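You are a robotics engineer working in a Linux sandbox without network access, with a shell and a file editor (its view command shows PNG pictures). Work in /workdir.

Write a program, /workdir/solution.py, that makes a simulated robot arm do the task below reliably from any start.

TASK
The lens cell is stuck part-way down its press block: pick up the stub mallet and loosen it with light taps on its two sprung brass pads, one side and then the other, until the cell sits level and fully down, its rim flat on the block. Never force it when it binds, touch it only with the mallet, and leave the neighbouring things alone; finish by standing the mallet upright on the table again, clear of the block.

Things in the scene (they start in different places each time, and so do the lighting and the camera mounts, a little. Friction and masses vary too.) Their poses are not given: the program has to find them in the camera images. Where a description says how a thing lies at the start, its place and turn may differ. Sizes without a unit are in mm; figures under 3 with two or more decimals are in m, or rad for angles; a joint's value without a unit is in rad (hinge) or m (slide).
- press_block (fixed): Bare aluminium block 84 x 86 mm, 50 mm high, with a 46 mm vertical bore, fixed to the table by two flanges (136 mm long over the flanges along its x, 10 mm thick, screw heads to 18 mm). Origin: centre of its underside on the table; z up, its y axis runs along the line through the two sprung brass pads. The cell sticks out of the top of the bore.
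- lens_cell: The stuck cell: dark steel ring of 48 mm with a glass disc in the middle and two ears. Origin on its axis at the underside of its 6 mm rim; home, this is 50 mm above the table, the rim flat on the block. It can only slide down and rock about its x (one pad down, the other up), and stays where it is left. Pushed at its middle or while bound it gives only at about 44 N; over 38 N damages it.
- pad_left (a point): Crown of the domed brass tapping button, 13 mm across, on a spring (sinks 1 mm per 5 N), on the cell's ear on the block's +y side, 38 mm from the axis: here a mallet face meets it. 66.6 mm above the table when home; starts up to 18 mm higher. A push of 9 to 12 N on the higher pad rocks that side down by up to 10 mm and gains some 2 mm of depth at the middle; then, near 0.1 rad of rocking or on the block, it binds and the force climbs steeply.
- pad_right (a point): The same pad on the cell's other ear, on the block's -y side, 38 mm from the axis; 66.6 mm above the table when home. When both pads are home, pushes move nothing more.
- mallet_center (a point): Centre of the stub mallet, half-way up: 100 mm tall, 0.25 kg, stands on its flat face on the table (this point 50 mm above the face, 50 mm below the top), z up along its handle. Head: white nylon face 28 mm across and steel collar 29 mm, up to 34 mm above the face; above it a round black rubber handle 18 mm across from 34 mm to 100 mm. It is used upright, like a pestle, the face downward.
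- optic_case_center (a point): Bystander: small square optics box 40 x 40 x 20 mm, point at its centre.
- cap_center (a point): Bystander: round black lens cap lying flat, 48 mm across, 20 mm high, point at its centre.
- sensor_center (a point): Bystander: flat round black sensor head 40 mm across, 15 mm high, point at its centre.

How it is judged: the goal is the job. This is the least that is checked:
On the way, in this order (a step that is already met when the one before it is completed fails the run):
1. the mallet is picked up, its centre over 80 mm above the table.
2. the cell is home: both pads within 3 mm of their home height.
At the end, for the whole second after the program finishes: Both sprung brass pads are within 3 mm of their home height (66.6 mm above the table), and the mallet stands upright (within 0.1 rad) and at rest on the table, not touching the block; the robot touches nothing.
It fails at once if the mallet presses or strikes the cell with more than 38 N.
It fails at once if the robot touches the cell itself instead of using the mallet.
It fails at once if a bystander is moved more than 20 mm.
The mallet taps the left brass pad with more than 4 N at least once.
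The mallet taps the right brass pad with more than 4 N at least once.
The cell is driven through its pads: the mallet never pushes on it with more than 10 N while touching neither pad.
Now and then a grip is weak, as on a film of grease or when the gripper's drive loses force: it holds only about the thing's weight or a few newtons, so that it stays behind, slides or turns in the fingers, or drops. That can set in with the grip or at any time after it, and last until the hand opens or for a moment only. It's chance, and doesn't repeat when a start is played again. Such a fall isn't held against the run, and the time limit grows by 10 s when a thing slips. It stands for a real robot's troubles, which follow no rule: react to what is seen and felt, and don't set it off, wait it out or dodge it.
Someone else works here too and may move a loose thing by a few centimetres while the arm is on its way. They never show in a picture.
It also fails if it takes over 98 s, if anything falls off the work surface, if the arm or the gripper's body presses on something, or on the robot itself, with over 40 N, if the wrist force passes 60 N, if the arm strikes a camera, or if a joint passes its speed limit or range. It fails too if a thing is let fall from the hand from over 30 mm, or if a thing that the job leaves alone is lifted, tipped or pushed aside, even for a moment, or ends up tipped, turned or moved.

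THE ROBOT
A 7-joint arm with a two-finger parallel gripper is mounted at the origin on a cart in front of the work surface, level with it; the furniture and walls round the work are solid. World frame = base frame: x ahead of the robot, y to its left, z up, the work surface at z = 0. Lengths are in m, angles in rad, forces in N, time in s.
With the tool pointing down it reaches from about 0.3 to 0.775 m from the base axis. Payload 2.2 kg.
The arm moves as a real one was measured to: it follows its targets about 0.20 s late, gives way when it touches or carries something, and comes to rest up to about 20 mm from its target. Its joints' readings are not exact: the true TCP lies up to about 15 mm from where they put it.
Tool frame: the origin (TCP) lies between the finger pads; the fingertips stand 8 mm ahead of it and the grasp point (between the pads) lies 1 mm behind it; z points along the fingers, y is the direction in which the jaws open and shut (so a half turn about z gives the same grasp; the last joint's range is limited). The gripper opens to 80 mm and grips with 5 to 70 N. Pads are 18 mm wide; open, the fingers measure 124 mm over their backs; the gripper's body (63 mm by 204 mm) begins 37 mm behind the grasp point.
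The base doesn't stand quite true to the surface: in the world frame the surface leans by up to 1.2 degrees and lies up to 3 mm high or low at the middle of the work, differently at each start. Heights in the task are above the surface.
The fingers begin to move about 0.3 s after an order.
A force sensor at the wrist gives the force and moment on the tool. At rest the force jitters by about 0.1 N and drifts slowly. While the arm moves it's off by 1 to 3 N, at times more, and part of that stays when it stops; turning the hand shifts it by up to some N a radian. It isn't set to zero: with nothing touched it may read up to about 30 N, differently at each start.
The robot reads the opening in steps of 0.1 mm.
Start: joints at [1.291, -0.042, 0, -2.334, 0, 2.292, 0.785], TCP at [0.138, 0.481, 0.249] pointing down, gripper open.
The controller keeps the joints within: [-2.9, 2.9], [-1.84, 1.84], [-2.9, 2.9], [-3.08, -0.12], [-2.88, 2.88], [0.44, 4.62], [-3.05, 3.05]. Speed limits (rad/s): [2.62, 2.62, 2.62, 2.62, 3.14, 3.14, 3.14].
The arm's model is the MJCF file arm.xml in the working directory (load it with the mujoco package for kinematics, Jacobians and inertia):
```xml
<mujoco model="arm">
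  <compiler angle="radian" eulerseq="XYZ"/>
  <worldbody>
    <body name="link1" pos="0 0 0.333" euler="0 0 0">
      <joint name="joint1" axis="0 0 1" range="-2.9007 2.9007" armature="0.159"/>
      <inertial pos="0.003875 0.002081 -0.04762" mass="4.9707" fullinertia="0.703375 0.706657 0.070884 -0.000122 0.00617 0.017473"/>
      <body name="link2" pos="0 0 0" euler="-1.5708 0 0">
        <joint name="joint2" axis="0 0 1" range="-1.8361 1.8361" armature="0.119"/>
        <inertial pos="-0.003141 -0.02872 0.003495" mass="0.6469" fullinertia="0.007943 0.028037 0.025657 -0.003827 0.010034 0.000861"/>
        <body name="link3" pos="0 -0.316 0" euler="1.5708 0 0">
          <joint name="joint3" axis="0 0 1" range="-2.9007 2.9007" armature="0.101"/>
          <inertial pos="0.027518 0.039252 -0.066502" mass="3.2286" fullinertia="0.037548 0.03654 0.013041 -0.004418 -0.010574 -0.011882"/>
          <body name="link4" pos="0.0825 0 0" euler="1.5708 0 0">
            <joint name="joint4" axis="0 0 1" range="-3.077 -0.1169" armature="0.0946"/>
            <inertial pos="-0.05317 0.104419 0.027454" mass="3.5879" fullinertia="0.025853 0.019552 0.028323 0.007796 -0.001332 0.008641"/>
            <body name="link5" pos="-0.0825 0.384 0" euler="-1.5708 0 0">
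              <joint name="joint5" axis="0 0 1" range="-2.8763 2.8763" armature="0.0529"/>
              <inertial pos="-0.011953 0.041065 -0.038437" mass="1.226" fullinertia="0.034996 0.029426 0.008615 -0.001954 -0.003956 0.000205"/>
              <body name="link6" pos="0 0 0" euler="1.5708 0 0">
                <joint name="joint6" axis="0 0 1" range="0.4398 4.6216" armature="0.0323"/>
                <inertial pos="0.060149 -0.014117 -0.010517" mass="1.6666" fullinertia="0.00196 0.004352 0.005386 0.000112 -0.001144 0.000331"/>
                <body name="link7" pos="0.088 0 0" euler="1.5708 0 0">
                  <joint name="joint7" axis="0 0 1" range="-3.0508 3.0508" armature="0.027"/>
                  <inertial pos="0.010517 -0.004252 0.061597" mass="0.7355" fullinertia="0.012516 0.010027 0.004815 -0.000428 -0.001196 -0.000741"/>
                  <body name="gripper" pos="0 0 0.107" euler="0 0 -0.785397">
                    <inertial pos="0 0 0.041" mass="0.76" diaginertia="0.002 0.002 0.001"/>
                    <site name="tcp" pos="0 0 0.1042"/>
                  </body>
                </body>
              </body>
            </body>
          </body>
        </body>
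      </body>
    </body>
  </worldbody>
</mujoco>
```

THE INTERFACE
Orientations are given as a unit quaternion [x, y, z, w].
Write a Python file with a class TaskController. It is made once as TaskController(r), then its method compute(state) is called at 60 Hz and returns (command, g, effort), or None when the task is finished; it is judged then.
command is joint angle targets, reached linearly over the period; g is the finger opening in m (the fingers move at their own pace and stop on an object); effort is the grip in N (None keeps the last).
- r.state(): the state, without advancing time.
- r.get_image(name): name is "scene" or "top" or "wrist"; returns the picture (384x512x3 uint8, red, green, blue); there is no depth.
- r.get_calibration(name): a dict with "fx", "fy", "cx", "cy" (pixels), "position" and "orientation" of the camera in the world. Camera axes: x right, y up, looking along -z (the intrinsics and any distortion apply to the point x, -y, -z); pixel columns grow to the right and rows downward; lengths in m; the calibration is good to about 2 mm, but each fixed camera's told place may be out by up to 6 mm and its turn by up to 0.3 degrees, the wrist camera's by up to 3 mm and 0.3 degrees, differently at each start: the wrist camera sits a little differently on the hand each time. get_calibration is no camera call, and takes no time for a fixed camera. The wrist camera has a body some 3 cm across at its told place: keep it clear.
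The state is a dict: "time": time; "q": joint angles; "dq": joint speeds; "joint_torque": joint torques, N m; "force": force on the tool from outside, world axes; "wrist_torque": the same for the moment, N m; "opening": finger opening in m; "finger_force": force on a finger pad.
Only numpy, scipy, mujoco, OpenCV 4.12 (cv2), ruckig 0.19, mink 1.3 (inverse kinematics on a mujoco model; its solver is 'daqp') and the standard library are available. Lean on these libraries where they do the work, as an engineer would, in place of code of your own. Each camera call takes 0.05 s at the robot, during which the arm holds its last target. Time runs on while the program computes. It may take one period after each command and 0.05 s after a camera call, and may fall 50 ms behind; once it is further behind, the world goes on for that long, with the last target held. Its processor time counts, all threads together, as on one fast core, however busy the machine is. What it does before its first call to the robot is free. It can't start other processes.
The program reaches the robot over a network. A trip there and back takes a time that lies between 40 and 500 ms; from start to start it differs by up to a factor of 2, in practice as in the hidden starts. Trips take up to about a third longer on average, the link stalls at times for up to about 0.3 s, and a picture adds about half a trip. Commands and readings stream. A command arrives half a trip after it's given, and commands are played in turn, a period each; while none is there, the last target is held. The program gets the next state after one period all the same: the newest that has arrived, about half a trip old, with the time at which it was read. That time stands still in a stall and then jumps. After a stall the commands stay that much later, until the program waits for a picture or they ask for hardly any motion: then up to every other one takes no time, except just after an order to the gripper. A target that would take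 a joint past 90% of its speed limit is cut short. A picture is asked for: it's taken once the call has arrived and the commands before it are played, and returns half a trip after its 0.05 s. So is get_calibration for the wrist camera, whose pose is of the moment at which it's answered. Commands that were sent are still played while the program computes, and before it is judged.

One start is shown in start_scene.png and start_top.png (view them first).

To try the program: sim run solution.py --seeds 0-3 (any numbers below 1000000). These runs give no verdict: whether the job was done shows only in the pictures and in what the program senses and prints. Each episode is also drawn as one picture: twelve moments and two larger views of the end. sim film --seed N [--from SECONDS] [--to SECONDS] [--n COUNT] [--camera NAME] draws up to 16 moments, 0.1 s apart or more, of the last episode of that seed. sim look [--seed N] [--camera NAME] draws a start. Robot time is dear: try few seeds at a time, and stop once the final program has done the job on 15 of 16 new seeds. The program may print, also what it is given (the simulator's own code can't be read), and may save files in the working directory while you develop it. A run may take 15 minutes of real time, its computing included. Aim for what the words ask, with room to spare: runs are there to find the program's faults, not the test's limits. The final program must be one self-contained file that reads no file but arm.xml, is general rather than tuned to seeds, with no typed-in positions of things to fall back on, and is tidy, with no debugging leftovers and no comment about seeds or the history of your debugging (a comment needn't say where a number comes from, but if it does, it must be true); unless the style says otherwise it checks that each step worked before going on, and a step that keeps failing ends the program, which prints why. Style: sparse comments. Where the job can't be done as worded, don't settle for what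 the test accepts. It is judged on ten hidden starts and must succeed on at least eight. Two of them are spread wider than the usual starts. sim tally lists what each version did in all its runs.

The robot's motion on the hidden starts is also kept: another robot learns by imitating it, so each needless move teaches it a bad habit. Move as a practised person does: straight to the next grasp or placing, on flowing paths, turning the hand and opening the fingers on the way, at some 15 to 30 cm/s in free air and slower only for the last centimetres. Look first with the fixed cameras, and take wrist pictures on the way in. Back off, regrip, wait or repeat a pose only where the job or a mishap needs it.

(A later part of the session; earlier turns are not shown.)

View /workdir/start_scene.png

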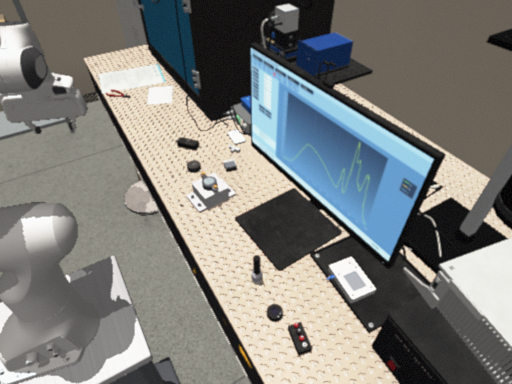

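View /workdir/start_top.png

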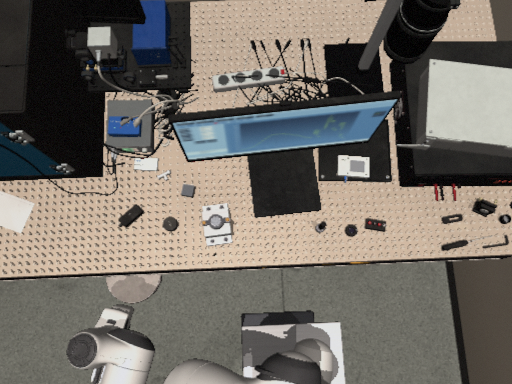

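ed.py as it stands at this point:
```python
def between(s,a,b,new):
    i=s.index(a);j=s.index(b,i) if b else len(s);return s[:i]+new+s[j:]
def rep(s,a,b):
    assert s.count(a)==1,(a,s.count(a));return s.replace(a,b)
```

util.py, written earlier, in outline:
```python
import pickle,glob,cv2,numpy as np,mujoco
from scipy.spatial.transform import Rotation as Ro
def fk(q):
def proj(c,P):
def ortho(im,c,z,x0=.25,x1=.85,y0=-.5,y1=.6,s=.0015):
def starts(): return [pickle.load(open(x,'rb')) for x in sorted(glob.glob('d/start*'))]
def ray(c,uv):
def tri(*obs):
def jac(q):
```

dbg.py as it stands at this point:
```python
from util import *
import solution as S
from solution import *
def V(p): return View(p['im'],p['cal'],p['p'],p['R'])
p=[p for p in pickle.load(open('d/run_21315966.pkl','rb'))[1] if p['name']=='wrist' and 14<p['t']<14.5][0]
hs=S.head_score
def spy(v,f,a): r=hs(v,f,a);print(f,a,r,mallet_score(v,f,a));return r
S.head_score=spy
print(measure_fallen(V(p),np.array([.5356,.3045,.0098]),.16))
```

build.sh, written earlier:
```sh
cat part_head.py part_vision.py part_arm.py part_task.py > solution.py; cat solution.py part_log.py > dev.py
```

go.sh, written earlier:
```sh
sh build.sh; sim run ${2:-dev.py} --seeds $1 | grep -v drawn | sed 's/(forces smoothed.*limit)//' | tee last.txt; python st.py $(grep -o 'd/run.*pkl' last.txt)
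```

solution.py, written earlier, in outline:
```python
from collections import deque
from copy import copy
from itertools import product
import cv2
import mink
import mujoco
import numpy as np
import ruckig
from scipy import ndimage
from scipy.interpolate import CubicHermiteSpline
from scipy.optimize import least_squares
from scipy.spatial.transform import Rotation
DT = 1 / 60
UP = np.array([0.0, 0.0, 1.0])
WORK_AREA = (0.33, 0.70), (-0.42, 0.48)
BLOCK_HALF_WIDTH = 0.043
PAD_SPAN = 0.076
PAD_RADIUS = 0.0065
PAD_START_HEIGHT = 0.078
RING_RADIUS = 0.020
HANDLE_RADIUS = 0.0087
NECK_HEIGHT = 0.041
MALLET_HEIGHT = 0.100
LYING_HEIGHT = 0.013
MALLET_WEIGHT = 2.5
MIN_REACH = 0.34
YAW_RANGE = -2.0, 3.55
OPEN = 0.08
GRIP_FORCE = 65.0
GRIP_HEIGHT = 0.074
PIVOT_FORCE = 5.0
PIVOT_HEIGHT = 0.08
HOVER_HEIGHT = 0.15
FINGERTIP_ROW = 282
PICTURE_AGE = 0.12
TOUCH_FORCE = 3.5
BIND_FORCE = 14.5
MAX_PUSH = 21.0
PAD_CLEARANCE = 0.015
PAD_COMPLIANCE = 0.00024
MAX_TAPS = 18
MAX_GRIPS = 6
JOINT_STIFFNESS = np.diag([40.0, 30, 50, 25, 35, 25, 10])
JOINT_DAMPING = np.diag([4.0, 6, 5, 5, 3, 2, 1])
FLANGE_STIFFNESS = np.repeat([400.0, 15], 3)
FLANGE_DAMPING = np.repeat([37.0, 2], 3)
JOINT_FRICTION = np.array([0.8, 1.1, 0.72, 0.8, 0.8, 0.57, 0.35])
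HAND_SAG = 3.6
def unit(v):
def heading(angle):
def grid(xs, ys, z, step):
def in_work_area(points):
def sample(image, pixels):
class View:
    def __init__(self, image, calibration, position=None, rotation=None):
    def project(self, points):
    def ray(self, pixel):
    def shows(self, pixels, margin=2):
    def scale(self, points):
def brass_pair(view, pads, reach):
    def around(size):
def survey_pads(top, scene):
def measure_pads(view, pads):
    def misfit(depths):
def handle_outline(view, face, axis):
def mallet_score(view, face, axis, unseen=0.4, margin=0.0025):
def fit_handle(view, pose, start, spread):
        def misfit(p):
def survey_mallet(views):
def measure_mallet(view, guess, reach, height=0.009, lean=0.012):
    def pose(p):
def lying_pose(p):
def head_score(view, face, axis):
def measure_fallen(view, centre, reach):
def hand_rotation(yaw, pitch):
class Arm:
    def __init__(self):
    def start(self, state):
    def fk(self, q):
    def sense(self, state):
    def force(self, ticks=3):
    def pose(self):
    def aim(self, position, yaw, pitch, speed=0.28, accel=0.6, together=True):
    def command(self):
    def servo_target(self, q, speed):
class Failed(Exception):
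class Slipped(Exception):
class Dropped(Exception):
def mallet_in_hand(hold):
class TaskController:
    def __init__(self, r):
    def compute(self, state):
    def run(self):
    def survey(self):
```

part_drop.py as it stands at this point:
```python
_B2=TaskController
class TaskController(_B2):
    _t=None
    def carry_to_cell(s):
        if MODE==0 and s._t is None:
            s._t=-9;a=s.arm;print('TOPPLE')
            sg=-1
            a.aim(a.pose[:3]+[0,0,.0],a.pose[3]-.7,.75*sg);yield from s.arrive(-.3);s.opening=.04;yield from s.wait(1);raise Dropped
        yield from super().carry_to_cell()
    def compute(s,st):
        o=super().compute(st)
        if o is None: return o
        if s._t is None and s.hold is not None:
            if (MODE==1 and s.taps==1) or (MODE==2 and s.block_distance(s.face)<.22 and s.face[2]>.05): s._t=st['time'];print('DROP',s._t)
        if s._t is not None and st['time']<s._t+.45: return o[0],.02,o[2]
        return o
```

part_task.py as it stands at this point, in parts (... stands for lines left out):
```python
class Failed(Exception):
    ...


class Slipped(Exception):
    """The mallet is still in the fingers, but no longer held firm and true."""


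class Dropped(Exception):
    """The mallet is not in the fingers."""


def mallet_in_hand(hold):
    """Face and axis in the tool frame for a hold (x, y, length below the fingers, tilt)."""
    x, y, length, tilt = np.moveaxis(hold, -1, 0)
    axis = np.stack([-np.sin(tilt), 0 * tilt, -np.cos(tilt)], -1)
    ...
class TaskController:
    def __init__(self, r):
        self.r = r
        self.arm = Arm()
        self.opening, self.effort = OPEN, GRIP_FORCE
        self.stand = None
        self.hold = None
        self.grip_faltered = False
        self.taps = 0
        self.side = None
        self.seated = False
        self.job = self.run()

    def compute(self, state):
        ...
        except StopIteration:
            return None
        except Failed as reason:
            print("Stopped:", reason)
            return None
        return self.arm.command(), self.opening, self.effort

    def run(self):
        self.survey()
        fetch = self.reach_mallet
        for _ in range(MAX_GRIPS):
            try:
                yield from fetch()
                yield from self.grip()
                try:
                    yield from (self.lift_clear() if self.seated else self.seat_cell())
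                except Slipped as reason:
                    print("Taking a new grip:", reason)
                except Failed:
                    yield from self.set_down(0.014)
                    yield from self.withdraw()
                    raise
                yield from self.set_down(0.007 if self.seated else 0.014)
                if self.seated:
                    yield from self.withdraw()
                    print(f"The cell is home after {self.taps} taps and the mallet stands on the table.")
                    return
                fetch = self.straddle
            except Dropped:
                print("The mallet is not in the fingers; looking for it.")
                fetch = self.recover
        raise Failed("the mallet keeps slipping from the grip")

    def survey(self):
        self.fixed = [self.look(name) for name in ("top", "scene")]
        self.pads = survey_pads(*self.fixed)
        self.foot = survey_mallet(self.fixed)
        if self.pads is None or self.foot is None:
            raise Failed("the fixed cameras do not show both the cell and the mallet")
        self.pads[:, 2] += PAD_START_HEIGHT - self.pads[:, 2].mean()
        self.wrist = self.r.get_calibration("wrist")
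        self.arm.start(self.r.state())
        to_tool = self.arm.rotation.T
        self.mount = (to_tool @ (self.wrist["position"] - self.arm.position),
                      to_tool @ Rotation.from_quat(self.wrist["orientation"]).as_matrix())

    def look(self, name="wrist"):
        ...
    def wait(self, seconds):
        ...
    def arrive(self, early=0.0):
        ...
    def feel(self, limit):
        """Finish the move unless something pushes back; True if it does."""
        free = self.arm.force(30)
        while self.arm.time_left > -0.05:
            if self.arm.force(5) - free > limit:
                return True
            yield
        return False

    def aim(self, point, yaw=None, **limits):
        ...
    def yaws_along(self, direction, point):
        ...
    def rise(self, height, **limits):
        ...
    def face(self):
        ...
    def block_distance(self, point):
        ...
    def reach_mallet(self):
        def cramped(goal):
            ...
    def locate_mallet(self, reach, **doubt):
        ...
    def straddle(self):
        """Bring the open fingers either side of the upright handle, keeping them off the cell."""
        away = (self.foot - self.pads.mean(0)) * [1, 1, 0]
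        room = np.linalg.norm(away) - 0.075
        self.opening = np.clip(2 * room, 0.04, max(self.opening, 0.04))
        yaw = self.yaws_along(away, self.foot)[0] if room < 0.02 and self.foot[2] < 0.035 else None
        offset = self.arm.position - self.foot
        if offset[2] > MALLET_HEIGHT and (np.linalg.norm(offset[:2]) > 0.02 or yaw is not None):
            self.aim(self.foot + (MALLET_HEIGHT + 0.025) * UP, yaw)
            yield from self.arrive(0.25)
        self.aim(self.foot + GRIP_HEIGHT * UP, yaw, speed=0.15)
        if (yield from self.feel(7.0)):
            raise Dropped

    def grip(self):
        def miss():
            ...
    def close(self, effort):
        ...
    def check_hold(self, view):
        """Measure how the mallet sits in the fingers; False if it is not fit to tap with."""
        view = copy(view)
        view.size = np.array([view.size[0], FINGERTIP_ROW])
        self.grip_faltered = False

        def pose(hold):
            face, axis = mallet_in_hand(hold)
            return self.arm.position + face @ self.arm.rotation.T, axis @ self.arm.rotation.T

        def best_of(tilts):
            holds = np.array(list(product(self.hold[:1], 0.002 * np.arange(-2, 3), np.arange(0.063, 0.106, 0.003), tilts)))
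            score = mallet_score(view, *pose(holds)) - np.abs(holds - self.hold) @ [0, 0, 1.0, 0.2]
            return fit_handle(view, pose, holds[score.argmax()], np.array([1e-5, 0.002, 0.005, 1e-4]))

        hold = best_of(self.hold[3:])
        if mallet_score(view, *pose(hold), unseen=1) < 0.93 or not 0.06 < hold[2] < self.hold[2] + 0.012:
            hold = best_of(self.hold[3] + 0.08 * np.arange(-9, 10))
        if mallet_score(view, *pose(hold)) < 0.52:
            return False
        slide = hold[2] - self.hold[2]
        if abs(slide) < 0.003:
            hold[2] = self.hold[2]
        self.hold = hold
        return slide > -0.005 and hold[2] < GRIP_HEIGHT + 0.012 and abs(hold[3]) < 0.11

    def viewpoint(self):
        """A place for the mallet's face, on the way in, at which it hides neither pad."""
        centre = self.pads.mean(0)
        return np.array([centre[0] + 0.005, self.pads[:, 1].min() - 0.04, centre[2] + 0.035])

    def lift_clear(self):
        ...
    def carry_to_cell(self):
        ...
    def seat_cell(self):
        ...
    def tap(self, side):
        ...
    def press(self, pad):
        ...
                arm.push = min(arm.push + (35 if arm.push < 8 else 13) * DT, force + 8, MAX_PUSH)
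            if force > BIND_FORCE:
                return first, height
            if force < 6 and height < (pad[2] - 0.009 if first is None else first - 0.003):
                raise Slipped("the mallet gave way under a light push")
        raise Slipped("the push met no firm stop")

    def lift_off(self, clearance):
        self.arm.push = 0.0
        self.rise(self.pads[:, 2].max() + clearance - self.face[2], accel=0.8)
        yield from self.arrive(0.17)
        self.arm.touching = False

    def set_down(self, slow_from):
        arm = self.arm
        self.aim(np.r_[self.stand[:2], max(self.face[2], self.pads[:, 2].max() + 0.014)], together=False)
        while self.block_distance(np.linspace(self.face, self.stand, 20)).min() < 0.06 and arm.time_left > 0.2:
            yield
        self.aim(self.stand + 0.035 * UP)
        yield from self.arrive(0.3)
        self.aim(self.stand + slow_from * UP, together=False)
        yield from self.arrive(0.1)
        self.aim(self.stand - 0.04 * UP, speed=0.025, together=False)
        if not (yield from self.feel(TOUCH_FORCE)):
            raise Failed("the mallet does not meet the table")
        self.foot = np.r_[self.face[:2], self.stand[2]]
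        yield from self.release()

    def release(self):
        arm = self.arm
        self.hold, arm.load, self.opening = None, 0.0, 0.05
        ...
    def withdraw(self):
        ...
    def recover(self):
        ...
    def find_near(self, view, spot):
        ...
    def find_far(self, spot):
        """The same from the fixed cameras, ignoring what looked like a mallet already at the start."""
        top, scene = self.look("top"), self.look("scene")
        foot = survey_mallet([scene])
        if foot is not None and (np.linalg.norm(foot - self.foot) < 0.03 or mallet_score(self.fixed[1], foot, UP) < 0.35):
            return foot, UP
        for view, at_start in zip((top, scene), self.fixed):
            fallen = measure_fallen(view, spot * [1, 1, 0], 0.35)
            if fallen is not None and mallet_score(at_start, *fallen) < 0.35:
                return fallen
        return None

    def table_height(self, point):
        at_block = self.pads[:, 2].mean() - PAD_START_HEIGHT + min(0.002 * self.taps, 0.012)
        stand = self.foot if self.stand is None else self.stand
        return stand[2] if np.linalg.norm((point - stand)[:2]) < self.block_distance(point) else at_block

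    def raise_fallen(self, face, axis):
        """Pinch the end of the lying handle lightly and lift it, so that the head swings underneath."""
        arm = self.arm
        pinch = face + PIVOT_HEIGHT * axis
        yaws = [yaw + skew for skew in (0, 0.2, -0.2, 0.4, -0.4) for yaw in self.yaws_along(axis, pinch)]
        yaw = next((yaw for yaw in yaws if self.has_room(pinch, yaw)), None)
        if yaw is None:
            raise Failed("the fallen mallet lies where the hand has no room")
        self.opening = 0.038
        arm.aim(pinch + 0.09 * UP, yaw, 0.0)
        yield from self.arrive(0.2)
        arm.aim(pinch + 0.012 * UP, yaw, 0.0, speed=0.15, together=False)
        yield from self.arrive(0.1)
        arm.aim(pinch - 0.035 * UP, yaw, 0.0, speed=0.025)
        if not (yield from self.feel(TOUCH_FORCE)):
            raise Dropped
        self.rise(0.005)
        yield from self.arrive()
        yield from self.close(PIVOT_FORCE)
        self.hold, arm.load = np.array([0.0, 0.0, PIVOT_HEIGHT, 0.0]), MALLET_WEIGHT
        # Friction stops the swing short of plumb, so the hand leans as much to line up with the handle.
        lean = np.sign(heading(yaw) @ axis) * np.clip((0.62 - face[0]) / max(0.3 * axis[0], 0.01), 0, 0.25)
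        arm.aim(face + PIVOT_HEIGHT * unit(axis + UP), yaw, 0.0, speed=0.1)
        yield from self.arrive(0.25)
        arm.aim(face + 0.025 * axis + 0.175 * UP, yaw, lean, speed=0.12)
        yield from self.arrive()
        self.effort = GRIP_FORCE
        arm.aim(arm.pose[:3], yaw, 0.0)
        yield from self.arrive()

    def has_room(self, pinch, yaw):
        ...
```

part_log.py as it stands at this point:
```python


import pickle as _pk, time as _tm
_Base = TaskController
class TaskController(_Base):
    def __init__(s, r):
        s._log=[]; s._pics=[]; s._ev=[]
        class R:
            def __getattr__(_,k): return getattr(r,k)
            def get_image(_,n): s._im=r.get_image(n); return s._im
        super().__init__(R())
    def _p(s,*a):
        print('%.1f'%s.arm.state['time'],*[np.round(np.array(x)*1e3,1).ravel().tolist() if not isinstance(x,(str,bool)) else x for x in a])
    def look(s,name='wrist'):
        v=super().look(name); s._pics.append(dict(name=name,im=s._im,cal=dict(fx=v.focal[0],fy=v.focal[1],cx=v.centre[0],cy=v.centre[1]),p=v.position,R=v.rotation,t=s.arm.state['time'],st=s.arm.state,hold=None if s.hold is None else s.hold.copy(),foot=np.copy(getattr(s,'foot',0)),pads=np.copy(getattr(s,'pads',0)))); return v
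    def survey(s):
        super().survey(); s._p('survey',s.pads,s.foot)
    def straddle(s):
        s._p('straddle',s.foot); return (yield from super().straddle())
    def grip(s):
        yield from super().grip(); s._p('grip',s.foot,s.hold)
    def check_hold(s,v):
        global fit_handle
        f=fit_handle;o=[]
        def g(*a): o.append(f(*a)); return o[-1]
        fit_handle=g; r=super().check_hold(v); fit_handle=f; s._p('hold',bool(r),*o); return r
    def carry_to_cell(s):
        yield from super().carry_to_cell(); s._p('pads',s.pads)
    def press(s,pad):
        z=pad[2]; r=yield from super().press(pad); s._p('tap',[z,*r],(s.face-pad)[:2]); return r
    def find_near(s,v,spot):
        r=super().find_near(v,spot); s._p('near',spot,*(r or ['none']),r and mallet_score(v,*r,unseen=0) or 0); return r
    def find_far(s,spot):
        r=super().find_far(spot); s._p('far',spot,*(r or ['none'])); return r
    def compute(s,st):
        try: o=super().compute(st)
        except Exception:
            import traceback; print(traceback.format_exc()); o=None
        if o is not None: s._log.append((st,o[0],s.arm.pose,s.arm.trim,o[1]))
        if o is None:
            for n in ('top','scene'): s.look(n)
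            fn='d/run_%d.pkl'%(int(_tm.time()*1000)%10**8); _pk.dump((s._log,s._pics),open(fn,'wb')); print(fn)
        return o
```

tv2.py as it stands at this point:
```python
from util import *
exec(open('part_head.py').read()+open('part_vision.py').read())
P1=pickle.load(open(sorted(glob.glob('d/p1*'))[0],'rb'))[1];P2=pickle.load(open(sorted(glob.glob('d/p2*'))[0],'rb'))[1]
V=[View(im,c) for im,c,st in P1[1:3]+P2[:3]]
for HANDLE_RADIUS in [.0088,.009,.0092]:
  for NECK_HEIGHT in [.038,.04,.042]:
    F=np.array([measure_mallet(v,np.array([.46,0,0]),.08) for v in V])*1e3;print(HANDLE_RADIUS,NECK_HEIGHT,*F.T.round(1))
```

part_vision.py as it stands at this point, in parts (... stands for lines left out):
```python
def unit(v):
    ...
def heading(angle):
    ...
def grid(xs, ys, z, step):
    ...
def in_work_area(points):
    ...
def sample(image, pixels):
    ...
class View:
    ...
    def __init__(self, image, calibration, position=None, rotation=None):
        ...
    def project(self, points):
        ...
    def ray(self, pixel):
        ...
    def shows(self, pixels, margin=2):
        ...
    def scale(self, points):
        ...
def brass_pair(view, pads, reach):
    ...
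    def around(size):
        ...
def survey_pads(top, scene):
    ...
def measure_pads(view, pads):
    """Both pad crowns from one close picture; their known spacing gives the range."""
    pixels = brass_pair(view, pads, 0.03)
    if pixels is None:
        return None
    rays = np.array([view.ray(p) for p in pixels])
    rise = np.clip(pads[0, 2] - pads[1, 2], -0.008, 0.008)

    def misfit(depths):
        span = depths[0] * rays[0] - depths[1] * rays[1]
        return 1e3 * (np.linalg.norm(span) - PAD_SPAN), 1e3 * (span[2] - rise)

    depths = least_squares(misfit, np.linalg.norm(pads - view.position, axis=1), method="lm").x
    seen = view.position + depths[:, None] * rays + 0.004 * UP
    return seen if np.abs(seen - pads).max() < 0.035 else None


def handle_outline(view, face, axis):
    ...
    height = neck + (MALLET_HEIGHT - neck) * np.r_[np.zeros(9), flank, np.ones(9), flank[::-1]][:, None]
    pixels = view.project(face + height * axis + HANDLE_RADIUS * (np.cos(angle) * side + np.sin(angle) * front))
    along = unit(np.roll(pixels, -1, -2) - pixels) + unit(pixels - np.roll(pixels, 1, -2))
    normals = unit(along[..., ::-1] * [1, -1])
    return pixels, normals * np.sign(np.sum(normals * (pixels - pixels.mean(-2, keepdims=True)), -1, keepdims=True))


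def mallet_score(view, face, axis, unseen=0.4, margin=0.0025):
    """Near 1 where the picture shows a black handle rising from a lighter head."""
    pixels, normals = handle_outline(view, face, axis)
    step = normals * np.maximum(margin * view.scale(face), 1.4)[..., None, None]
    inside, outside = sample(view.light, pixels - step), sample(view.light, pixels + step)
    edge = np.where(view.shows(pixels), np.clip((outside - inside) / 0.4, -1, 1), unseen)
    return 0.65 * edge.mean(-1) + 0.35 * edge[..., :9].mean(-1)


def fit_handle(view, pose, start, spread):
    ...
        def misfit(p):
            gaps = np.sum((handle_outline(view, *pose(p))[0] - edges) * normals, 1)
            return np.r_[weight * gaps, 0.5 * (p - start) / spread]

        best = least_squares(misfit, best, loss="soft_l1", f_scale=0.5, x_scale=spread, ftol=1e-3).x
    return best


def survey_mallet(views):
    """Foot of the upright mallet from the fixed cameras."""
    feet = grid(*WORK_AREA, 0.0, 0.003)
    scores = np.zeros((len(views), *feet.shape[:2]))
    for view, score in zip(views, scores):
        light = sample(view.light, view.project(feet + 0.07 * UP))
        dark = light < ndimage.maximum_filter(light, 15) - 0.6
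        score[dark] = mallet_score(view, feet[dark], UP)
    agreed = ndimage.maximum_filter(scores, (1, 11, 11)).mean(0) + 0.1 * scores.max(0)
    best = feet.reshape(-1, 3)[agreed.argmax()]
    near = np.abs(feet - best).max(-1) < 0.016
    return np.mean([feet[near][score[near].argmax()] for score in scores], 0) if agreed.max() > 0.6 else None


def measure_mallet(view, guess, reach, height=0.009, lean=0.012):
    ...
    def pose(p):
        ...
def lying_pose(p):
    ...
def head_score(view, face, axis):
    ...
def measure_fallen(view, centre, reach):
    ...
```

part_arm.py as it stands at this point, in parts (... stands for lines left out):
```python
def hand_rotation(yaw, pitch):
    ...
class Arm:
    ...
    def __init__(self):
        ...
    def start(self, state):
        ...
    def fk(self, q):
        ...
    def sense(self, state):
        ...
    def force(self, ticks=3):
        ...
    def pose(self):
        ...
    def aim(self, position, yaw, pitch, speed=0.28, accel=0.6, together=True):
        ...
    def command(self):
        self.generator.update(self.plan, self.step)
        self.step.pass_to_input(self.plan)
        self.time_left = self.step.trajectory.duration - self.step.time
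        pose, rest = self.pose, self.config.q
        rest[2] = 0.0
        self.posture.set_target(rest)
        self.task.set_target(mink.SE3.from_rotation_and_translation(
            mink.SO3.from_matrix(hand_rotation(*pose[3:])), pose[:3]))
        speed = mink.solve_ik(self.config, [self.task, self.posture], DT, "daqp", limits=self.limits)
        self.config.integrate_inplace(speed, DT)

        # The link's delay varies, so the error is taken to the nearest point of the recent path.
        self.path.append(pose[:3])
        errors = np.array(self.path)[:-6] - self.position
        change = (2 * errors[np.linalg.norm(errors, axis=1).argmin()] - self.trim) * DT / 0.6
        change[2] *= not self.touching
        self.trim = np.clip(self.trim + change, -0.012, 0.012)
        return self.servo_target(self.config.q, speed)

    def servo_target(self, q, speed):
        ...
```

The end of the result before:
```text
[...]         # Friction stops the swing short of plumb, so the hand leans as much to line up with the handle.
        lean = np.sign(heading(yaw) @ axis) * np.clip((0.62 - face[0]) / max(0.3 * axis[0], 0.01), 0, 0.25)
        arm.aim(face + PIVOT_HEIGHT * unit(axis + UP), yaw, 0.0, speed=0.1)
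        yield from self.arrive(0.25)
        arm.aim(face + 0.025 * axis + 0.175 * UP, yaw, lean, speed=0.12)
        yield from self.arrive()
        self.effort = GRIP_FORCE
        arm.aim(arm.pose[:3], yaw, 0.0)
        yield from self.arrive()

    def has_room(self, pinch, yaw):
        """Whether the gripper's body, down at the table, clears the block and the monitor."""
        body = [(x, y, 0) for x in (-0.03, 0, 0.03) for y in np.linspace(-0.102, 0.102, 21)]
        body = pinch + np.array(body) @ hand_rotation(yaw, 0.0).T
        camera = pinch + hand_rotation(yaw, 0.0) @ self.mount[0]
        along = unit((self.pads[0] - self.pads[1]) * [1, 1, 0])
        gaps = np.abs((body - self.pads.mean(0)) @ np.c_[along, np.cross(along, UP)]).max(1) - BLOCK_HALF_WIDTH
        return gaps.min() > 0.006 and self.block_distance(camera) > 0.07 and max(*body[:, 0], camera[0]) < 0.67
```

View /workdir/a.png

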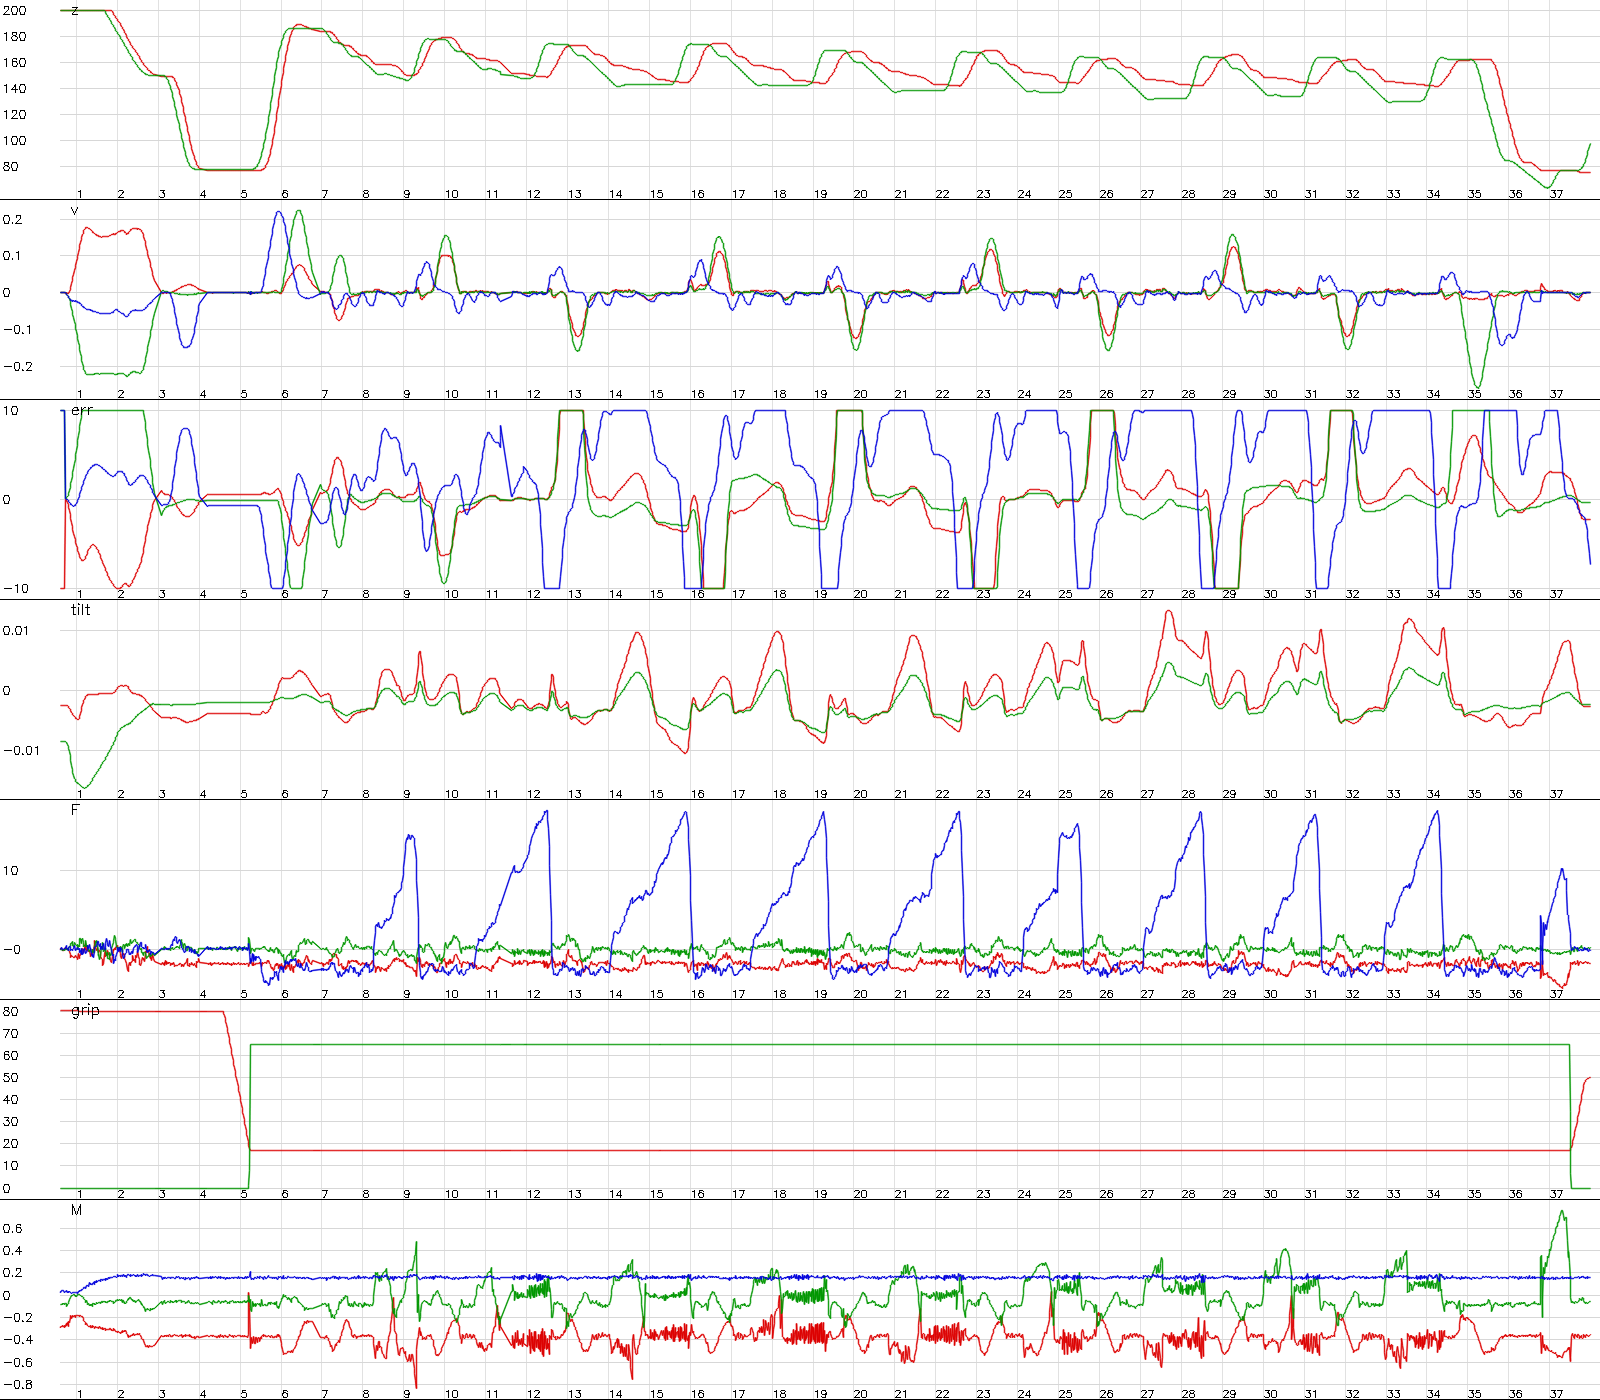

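```bash
cd /workdir; python - <<'E'
from ed import *
s=open('part_task.py').read()
s=between(s,"    def carry_to_cell","    def lift_off",'''    def locate_pads(self):
        goal = self.viewpoint()
        for _ in range(3):
            self.aim(goal, together=False)
            yield from self.arrive()
            view = self.look()
            self.check_hold(view)
            pads = measure_pads(view, self.pads)
            if pads is not None:
                self.pads = np.c_[self.pads[:, :2], pads[:, 2]] if self.travels else pads
                return
            goal = goal + [0, -0.015, 0.025]
        raise Failed("the wrist camera does not show both pads")

    def seat_cell(self):
        """Tap the pads in turn until they stand level and a tap moves nothing more."""
        yield from self.locate_pads()
        if self.side is None:
            self.side = int(np.argmax(self.pads[:, 2] - 0.08 * np.linalg.norm(self.pads - self.face, axis=1)))
        in_turn = idle = misses = 0
        while len(self.travels) < MAX_TAPS:
            travel = yield from self.tap(self.side, BIND_FORCE + 1.5 * idle)
            if travel is None:
                misses += 1
                if misses > 1:
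                    raise Slipped("the mallet keeps giving way under a light push")
                yield from self.locate_pads()
                continue
            self.travels.append(travel)
            self.side = 1 - self.side
            in_turn += 1
            idle = idle + 1 if travel < 0.001 else 0
            level = abs(self.pads[0, 2] - self.pads[1, 2]) < 0.004
            if in_turn > 1 and idle and level and sum(self.travels) > 0.003:
                self.seated = True
                return
            if idle > 3:
                raise Failed("the cell is bound and light taps do not move it")
        raise Failed(f"the cell is not home after {MAX_TAPS} taps")

    def tap(self, side, limit):
        """Press one pad until the cell binds and lift off; returns how far the pad went down, None on a miss."""
        pad, other = self.pads[side], self.pads[1 - side]
        self.aim(np.r_[pad[:2], self.pads[:, 2].max() + PAD_CLEARANCE], together=False)
        yield from self.arrive(0.3)
        if self.grip_faltered:
            yield from self.arrive()
            self.check_hold(self.look())
        self.aim(pad + 0.006 * UP, together=False)
        yield from self.arrive(0.1)
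        heights = yield from self.press(pad, limit)
        travel, doubtful = None, True
        if heights is not None:
            travel = heights[0] - heights[1]
            doubtful = self.grip_faltered or heights[0] > pad[2] + 0.007 or travel > 0.012
            pad[2] = heights[1]
            other[2] += np.clip(travel / 2, 0, 0.005)
        yield from self.lift_off((1 + doubtful) * PAD_CLEARANCE)
        if doubtful:
            yield from self.arrive()
            pad[2] -= self.check_hold(self.look())
        return travel

    def press(self, pad, limit):
        """The pad's unloaded height at first touch and at the force limit; None if nothing firm is met."""
        arm = self.arm
        free = arm.force(30)
        self.aim(pad - 0.018 * UP, speed=0.03, together=False)
        first = None
        while arm.time_left > -2.0:
            yield
            force = arm.force() - free
            height = self.face[2] + force * PAD_COMPLIANCE
            if first is None and force > TOUCH_FORCE:
                first, arm.touching = height, True
                self.aim(np.r_[pad[:2], first - 0.016], speed=0.01, together=False)
            if first is not None:
                # The push is capped, so a stall in the link cannot run the force up.
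                arm.push = min(arm.push + (35 if arm.push < 8 else 13) * DT, force + 8, MAX_PUSH)
            if force > limit:
                return first, height
            if force < 6 and height < (pad[2] - 0.009 if first is None else first - 0.003):
                break
        return None

''')
s=rep(s,'"""Measure how the mallet sits in the fingers; False if it is not fit to tap with."""','"""Measure how the mallet sits in the fingers; returns how far it slid down if it is still fit to tap with."""')
s=rep(s,"< 0.52:\n            return False","< 0.52:\n            raise Slipped(\"the mallet is not where the fingers took it\")")
s=between(s,"        slide = hold[2]","    def viewpoint",'''        if abs(hold[2] - self.hold[2]) < 0.003:
            hold[2] = self.hold[2]
        slide, self.hold = hold[2] - self.hold[2], hold
        if slide < -0.004 or hold[2] > GRIP_HEIGHT + 0.013 or abs(hold[3]) > 0.11:
            raise Slipped("the mallet has shifted in the fingers")
        return slide

''')
s=rep(s,'''            holds = np.array(list(product(self.hold[:1], 0.002 * np.arange(-2, 3), np.arange(0.063, 0.106, 0.003), tilts)))
''','''            sideways, lengths = 0.002 * np.arange(-2, 3), np.arange(0.063, 0.106, 0.003)
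            holds = np.array(list(product(self.hold[:1], sideways, lengths, tilts)))
''')
s=rep(s,"        self.taps = 0\n","        self.travels = []\n")
s=rep(s,"0.002 * self.taps","0.002 * len(self.travels)")
s=between(s,"    def run(self)","    def survey",'''    def run(self):
        self.survey()
        fetch = self.reach_mallet
        for _ in range(MAX_GRIPS):
            try:
                yield from fetch()
                yield from self.grip()
                yield from self.use_mallet()
                if self.seated:
                    yield from self.withdraw()
                    print(f"The cell is home after {len(self.travels)} taps (the last moved it "
                          f"{1e3 * max(self.travels[-1], 0):.1f} mm) and the mallet stands on the table.")
                    return
                fetch = self.straddle
            except Dropped:
                print("The mallet is not where it should be; looking for it.")
                fetch = self.recover
        raise Failed("cannot keep hold of the mallet")

    def use_mallet(self):
        """Lift the mallet, seat the cell for as long as the grip holds, and stand the mallet down."""
        yield from self.lift_clear()
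        try:
            if not self.seated:
                yield from self.seat_cell()
        except Slipped as reason:
            print("Taking a new grip:", reason)
        except Failed:
            yield from self.set_down(0.014)
            yield from self.withdraw()
            raise
        yield from self.set_down(0.007 if self.seated else 0.014)

''')
s=between(s,"    def feel","    def aim",'''    def feel(self, expected_below=-np.inf):
        """Finish the move unless something pushes back; True if it does. An early touch must be firmer."""
        arm = self.arm
        free = arm.force(30)
        while arm.time_left > -0.05:
            if arm.force(5) - free > TOUCH_FORCE * (1 if arm.position[2] < expected_below else 2):
                return True
            yield
        return False

''')
s=rep(s,"self.feel(7.0)","self.feel()")
s=rep(s,'''self.feel(TOUCH_FORCE)):
            raise Failed''','''self.feel(self.stand[2] + self.hold[2] + 0.01)):
            raise Failed''')
s=rep(s,"self.feel(TOUCH_FORCE)","self.feel(pinch[2] + 0.005)")
s=rep(s,'''        yield from self.release()

    def release(self):
        arm = self.arm
''','')
s=rep(s,'''        if offset[2] > MALLET_HEIGHT and (np.linalg.norm(offset[:2]) > 0.02 or yaw is not None):
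''','''        above = offset[2] > MALLET_HEIGHT
        if not above and abs(offset @ self.arm.rotation[:, 1]) > max(self.opening / 2 - 0.012, 0.02):
            self.rise(MALLET_HEIGHT + 0.025 - offset[2])
            yield from self.arrive(0.15)
            above = True
        if above and (np.linalg.norm(offset[:2]) > 0.02 or yaw is not None):
''')
s=rep(s,'"""The mallet is not in the fingers."""','"""The mallet is neither in the fingers nor where it was last seen."""')
open('part_task.py','w').write(s)
s=open('part_vision.py').read()
s=rep(s,"rays + 0.004 * UP","rays + 0.0055 * UP")
s=rep(s,"maximum_filter(light, 15)","maximum_filter(light, 25)")
open('part_vision.py','w').write(s)
s=open('part_log.py').read()
s=between(s,"        fit_handle=g; r=","    def find_near",'''        fit_handle=g
        try: return super().check_hold(v)
        finally: fit_handle=f; s._p('hold',*o)
    def locate_pads(s):
        yield from super().locate_pads(); s._p('pads',s.pads)
    def press(s,pad,l):
        z=pad[2]; r=yield from super().press(pad,l); s._p('tap',[z,*(r or ())],(s.face-pad)[:2]); return r
''')
open('part_log.py','w').write(s)
E
sed -i 's/s.taps==1/len(s.travels)==1/; s/carry_to_cell/lift_clear/' part_drop.py; sh build.sh; cat > dbg.py <<'E'
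from util import *
import solution as S,time
from solution import *
a=Arm();a.start(dict(q=np.array([1.291,-.042,0,-2.334,0,2.292,.785]),force=np.zeros(3)));rng=np.random.default_rng(0);err=0
for i in range(40000):
    p=a.pose;g=np.where(rng.random(5)<.5,a.plan.target_position,p+rng.normal(size=5)*10**rng.uniform(-4,-1));a.aim(g[:3],*g[3:],speed=rng.choice([.01,.03,.28]),together=rng.random()<.5)
    try:
        for k in range(rng.integers(1,50)): a.generator.update(a.plan,a.step);a.step.pass_to_input(a.plan)
    except Exception as e: err+=1;E=e
print('ruckig errors',err,err and (type(E),str(E)[:80]))
mf=ndimage.maximum_filter;keep=[]
def spy(x,sz):
    r=mf(x,sz)
    if x.ndim==3:keep.append(r.mean(0)+.1*x.max(0))
    return r
ndimage.maximum_filter=spy
for d in starts():
    V=[View(d[n],d[n+'_c']) for n in('top','scene')];t0=time.time();f=survey_mallet(V);t1=time.time();G=grid(*WORK_AREA,0.,.003);A=keep[-1];far=np.linalg.norm(G-f,axis=-1)>.06
    print(f,A.max().round(2),A[far].max().round(2),G[far][A[far].argmax()],round(t1-t0,2))
E
python dbg.py
```

```text
ruckig errors 1 (<class 'ruckig.RuckigError'>, '\n[ruckig] error in step 2 in dof: 1 for t sync: 0.065356 input: \ninp.current_pos')
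[ 0.453 -0.126  0.   ] 1.1 0.78 [0.558 0.288 0.   ] 0.19
[ 0.4245 -0.0165  0.    ] 1.1 0.83 [0.459 0.222 0.   ] 0.25
[0.4515 0.0075 0.    ] 1.1 0.85 [0.507 0.249 0.   ] 0.28
[ 0.5205 -0.177   0.    ] 1.05 0.86 [0.492 0.252 0.   ] 0.25
[ 0.4785 -0.204   0.    ] 1.1 0.8 [ 0.6   -0.222  0.   ] 0.25
[0.453  0.0315 0.    ] 1.1 0.86 [ 0.438 -0.264  0.   ] 0.23
[ 0.4665 -0.0285  0.    ] 1.08 0.76 [ 0.408 -0.21   0.   ] 0.25
[0.4335 0.081  0.    ] 1.1 0.77 [ 0.447 -0.264  0.   ] 0.18
[ 0.447  -0.0555  0.    ] 1.1 0.76 [0.477 0.225 0.   ] 0.15
[0.4605 0.0585 0.    ] 1.1 0.87 [0.507 0.27  0.   ] 0.17
[ 0.498  -0.1935  0.    ] 1.1 0.79 [ 0.606 -0.219  0.   ] 0.2
[0.417  0.0285 0.    ] 1.1 0.87 [ 0.435 -0.261  0.   ] 0.19
[ 0.372  -0.1875  0.    ] 1.1 0.81 [ 0.438 -0.246  0.   ] 0.15
[0.459  0.1035 0.    ] 1.1 0.89 [ 0.453 -0.261  0.   ] 0.16
[ 0.4425 -0.162   0.    ] 1.1 0.74 [ 0.609 -0.189  0.   ] 0.15
[ 0.4755 -0.174   0.    ] 1.06 0.73 [0.513 0.462 0.   ] 0.15
[ 0.414  -0.0885  0.    ] 1.1 0.85 [ 0.435 -0.255  0.   ] 0.15
[ 0.411  -0.1515  0.    ] 1.1 0.82 [0.435 0.222 0.   ] 0.15
```

```bash
cd /workdir; python - <<'E'
from ed import *
s=open('part_vision.py').read()
s=rep(s,"def survey_mallet(views):","def survey_mallet(views, block):")
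s=rep(s,'''        score[dark] = mallet_score(view, feet[dark], UP)
''','''        dark &= np.linalg.norm((feet - block)[..., :2], axis=-1) > 0.06
        heads = feet[dark] + 0.02 * UP
        side = 0.024 * unit(np.cross(view.position - heads, UP))
        pixels = view.project(np.array([heads, heads - side, heads + side]))
        tone = sample(view.light, pixels) / 0.5 + sample(view.brass, pixels) / 0.25
        score[dark] = np.clip(tone[1:].max(0) - tone[0], 0, 1)
        likely = score > 0.4
        score[likely] = (0.6 + 0.4 * score[likely]) * mallet_score(view, feet[likely], UP)
''')
s=rep(s,"(1, 11, 11)","(1, 9, 9)").replace("< 0.016\n","< 0.013\n")
s=rep(s,'''def mallet_score(view, face, axis, unseen=0.4, margin=0.0025):''','''def mallet_score(view, face, axis, unseen=0.4, margin=0.0025, contrast=0.4):''')
s=rep(s,"(outside - inside) / 0.4","(outside - inside) / contrast")
s=rep(s,"feet[likely], UP)","feet[likely], UP, contrast=0.6)")
open('part_vision.py','w').write(s)
s=open('part_task.py').read()
s=rep(s,'''        self.foot = survey_mallet(self.fixed)
        if self.pads is None or self.foot is None:
            raise Failed("the fixed cameras do not show both the cell and the mallet")
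''','''        if self.pads is None:
            raise Failed("the fixed cameras do not show the cell")
        self.foot = survey_mallet(self.fixed, self.pads.mean(0))
        if self.foot is None:
            raise Failed("the fixed cameras do not show the mallet")
''')
s=rep(s,"survey_mallet([scene])","survey_mallet([scene], self.pads.mean(0))")
open('part_task.py','w').write(s)
s=open('part_arm.py').read()
s=rep(s,'''        self.generator.update(self.plan, self.step)
''','''        try:
            self.generator.update(self.plan, self.step)
        except ruckig.RuckigError:
            self.plan.per_dof_synchronization = [ruckig.Synchronization.No] * 5
            self.generator.update(self.plan, self.step)
''')
open('part_arm.py','w').write(s)
E
sh build.sh; sed -i 's/range(40000)/range(1)/; s/f=survey_mallet(V)/pp=survey_pads(*V);f=survey_mallet(V,pp.mean(0))/; s/print(f,A/print(np.linalg.norm(pp[0]-pp[1]).round(4),f,A/' dbg.py; python dbg.py; sh go.sh 20-27 | grep -v ' tap '; grep -A1 ' pads' last.txt | grep tap
```

```text
ruckig errors 0 0
0.076 [ 0.4545 -0.1245  0.    ] 1.09 0.67 [ 0.33 -0.03  0.  ] 0.26
0.0755 [ 0.4245 -0.015   0.    ] 1.08 0.64 [0.537 0.474 0.   ] 0.27
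0.0768 [0.4515 0.009  0.    ] 1.1 0.69 [ 0.588 -0.414  0.   ] 0.28
0.0757 [ 0.5205 -0.1755  0.    ] 1.03 0.62 [ 0.609 -0.228  0.   ] 0.26
0.0752 [ 0.48   -0.2025  0.    ] 1.1 0.68 [ 0.603 -0.222  0.   ] 0.18
0.0744 [0.4545 0.0315 0.    ] 1.09 0.66 [ 0.438 -0.258  0.   ] 0.17
0.075 [ 0.468 -0.027  0.   ] 1.06 0.62 [0.531 0.474 0.   ] 0.17
0.0758 [0.4335 0.081  0.    ] 1.1 0.66 [ 0.585 -0.402  0.   ] 0.18
0.0758 [ 0.4485 -0.0525  0.    ] 1.1 0.61 [ 0.606 -0.285  0.   ] 0.17
0.075 [0.4605 0.0615 0.    ] 1.1 0.69 [ 0.591 -0.399  0.   ] 0.18
0.0758 [ 0.498 -0.192  0.   ] 1.1 0.62 [ 0.582 -0.396  0.   ] 0.19
0.0759 [0.417  0.0315 0.    ] 1.1 0.75 [ 0.444 -0.255  0.   ] 0.2
0.0761 [ 0.3735 -0.186   0.    ] 1.1 0.63 [ 0.45  -0.249  0.   ] 0.19
0.0762 [0.459  0.1035 0.    ] 1.1 0.67 [ 0.45  -0.267  0.   ] 0.18
0.0764 [ 0.4425 -0.162   0.    ] 1.08 0.61 [ 0.588 -0.39   0.   ] 0.2
0.0762 [ 0.477  -0.1725  0.    ] 1.02 0.58 [ 0.579 -0.402  0.   ] 0.19
0.0758 [ 0.417  -0.0885  0.    ] 1.1 0.67 [ 0.432 -0.249  0.   ] 0.16
0.0762 [ 0.4125 -0.15    0.    ] 1.09 0.63 [ 0.603 -0.213  0.   ] 0.15
seed 20: ran (31.74 s, 0.23 s of it while the program computed)
  peaks : {'wrist_N': 14.67, 'joint_speed': 0.5}; upsets: ['mallet was moved 26 mm at 2.7 s']
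  printed:
    0.5 survey [440.8, 221.8, 77.4, 435.6, 145.8, 78.6] [433.5, -103.5, 0.0]
    3.7 straddle [414.2, -89.8, 11.3]
    6.0 grip [413.4, -86.7, 11.2] [1.6, 0.0, 74.5, -0.0]
    8.0 hold [1.6, 1.9, 74.5, -0.0]
    8.0 pads [446.8, 223.3, 80.2, 442.8, 147.4, 81.4]
    The cell is home after 7 taps (the last moved it 1.0 mm) and the mallet stands on the table.
    d/run_21862630.pkl
seed 21: ran (31.67 s, 0.19 s of it while the program computed)
  peaks : {'wrist_N': 14.5, 'joint_speed': 0.51}
  printed:
    0.6 survey [609.7, 311.4, 78.3, 561.9, 251.2, 77.7] [465.0, 15.0, 0.0]
    3.4 straddle [465.9, 6.1, 8.5]
    5.7 grip [464.7, 8.3, 8.4] [1.2, 0.0, 73.7, -0.0]
    7.8 hold [1.2, 1.3, 73.7, -0.0]
    7.8 pads [611.3, 297.3, 82.7, 565.1, 237.0, 82.1]
    The cell is home after 7 taps (the last moved it 0.8 mm) and the mallet stands on the table.
    d/run_21868985.pkl
seed 22: ran (37.84 s, 0.24 s of it while the program computed)
  peaks : {'wrist_N': 15.55, 'joint_speed': 0.51}
  printed:
    0.6 survey [477.1, 309.1, 78.5, 530.1, 254.4, 77.5] [445.5, -70.5, 0.0]
    3.6 straddle [456.4, -72.2, 3.0]
    6.1 grip [456.0, -70.3, 2.9] [0.7, 0.0, 73.5, -0.0]
    8.5 hold [0.7, 1.6, 73.5, -0.0]
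    8.5 pads [487.4, 304.2, 82.1, 542.1, 251.4, 81.1]
    The cell is home after 9 taps (the last moved it 0.8 mm) and the mallet stands on the table.
    d/run_21880560.pkl
seed 23: ran (37.22 s, 0.3 s of it while the program computed)
  peaks : {'wrist_N': 14.99, 'joint_speed': 0.5}; upsets: ['mallet was moved 27 mm at 2.5 s']
  printed:
    0.6 survey [495.9, 313.4, 78.6, 449.9, 252.3, 77.4] [460.5, -84.0, 0.0]
    3.6 straddle [487.4, -70.7, 8.3]
    6.1 grip [487.5, -69.6, 8.3] [-0.0, 0.0, 73.7, 0.0]
    8.5 hold [-0.0, 0.9, 73.7, -0.0]
    8.5 pads [503.2, 311.6, 87.8, 458.6, 250.1, 86.6]
    The cell is home after 9 taps (the last moved it 0.9 mm) and the mallet stands on the table.
    d/run_21883542.pkl
seed 24: ran (39.63 s, 0.38 s of it while the program computed)
  peaks : {'wrist_N': 16.1, 'joint_speed': 0.54}; upsets: ['mallet was moved 35 mm at 2.1 s']
  printed:
    0.5 survey [538.5, 289.8, 77.6, 526.1, 214.7, 78.4] [439.5, 42.0, 0.0]
    3.1 straddle [418.6, 23.2, 1.4]
    5.4 grip [416.6, 25.2, 1.2] [2.4, 0.0, 73.5, 0.0]
    The mallet is not where it should be; looking for it.
    7.2 near [416.6, 25.2, 1.2] [419.2, 18.7, -0.7] [-19.9, 0.9, 999.8] [1000.0]
    7.2 straddle [419.2, 18.7, -0.7]
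    9.4 grip [417.0, 22.1, -0.6] [2.9, 0.0, 73.7, 0.0]
    11.2 hold [2.9, 0.4, 73.7, -0.0]
    11.2 pads [544.0, 270.9, 83.8, 532.2, 195.8, 84.7]
    The cell is home after 8 taps (the last moved it 0.8 mm) and the mallet stands on the table.
    d/run_21927528.pkl
seed 25: ran (37.3 s, 0.31 s of it while the program computed)
  peaks : {'wrist_N': 15.38, 'joint_speed': 0.47}
  printed:
    0.5 survey [455.0, 186.1, 76.8, 436.8, 111.4, 79.2] [451.5, -211.5, 0.0]
    4.0 straddle [457.6, -215.3, 10.2]
    6.1 grip [457.9, -213.6, 10.3] [0.0, 0.0, 73.2, -0.0]
    8.3 hold [0.0, 0.2, 73.2, -0.0]
    8.3 pads [464.3, 180.4, 83.0, 447.7, 106.2, 85.5]
    The cell is home after 9 taps (the last moved it 0.0 mm) and the mallet stands on the table.
    d/run_21922268.pkl
seed 26: ran (35.63 s, 0.21 s of it while the program computed)
  peaks : {'wrist_N': 17.38, 'joint_speed': 0.5}
  printed:
    0.6 survey [464.2, 252.2, 80.1, 515.4, 196.4, 75.9] [453.0, -82.5, 0.0]
    3.7 straddle [467.8, -90.4, 3.7]
    5.9 grip [466.8, -88.3, 3.8] [1.2, 0.0, 73.8, 0.0]
    8.1 hold [1.2, 0.9, 77.1, -0.0]
    8.1 pads [478.0, 241.2, 84.2, 530.7, 186.6, 80.1]
    The cell is home after 8 taps (the last moved it 0.7 mm) and the mallet stands on the table.
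    d/run_21926662.pkl
seed 27: ran (35.98 s, 0.21 s of it while the program computed)
  peaks : {'wrist_N': 17.76, 'joint_speed': 0.5}; upsets: ['mallet was moved 32 mm at 2.3 s']
  printed:
    0.5 survey [466.2, 254.9, 78.4, 437.5, 184.5, 77.6] [460.5, -67.5, 0.0]
    3.5 straddle [437.0, -49.9, 4.5]
    5.8 grip [435.9, -46.5, 4.4] [1.8, 0.0, 74.3, 0.0]
    7.7 hold [1.8, 3.5, 74.3, -0.0]
    7.7 pads [470.2, 254.3, 82.9, 442.7, 183.5, 82.0]
    The cell is home after 8 taps (the last moved it 0.9 mm) and the mallet stands on the table.
    d/run_21927838.pkl
8 run
d/run_21862630.pkl 16(-4,-1) 15(-4,7) 16(-6,5) 16(-6,9) 16(-6,4) 17(-8,6) 17(-8,0)
    grip z [85.6 85.7] weak drive ticks 0
d/run_21868985.pkl 16(-10,0) 16(-5,4) 16(-7,2) 16(-4,6) 15(-8,5) 17(-5,4) 17(-6,1)
    grip z [82.1 82.1] weak drive ticks 0
d/run_21880560.pkl 16(-9,-1) 16(-4,6) 16(-4,0) 18(-6,8) 15(-7,0) 16(-7,7) 16(-9,-5) 16(-12,8) 16(-9,0)
    grip z [76.4 76.4] weak drive ticks 0
d/run_21883542.pkl 16(-12,0) 15(-6,6) 15(-5,-5) 16(-7,8) 16(-10,-1) 16(-10,6) 17(-7,-5) 16(-10,6) 16(-9,-3)
    grip z [81.9 82. ] weak drive ticks 0
d/run_21927528.pkl 16(-6,2) 15(-7,5) 15(-7,-6) 18(-5,3) 16(-9,-2) 18(-9,1) 18(-11,-2) 19(-9,0)
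    grip z [ 74.8 107.   73.2  73.3] weak drive ticks 7
d/run_21922268.pkl 16(-4,2) 15(-3,8) 15(-5,2) 15(-3,6) 16(-8,-3) 16(-6,7) 16(-10,7) 17(-6,5) 18(-10,2)
    grip z [83.5 83.5] weak drive ticks 0
d/run_21926662.pkl 16(-12,7) 16(-9,1) 16(-10,10) 17(-7,-6) 17(-12,6) 17(-13,-1) 20(-16,2) 20(-15,-3)
    grip z [77.6 82. ] weak drive ticks 7
d/run_21927838.pkl 17(-11,2) 17(-10,7) 17(-10,4) 17(-9,7) 18(-10,5) 19(-10,1) 19(-10,3) 19(-10,-1)
    grip z [78.7 78.7] weak drive ticks 0
    10.0 tap [81.4, 86.0, 81.5] [1.3, -0.5]
    9.7 tap [82.1, 82.5, 77.8] [0.1, -0.6]
    10.6 tap [81.1, 80.2, 74.4] [1.0, -1.0]
    10.7 tap [86.6, 81.7, 78.4] [0.3, -0.2]
    13.1 tap [84.7, 82.5, 76.7] [0.2, -1.0]
    10.4 tap [85.5, 87.1, 81.2] [0.1, -0.5]
    10.5 tap [84.2, 81.6, 74.6] [-0.2, -0.6]
    10.0 tap [82.0, 83.7, 79.1] [1.1, -0.0]
```

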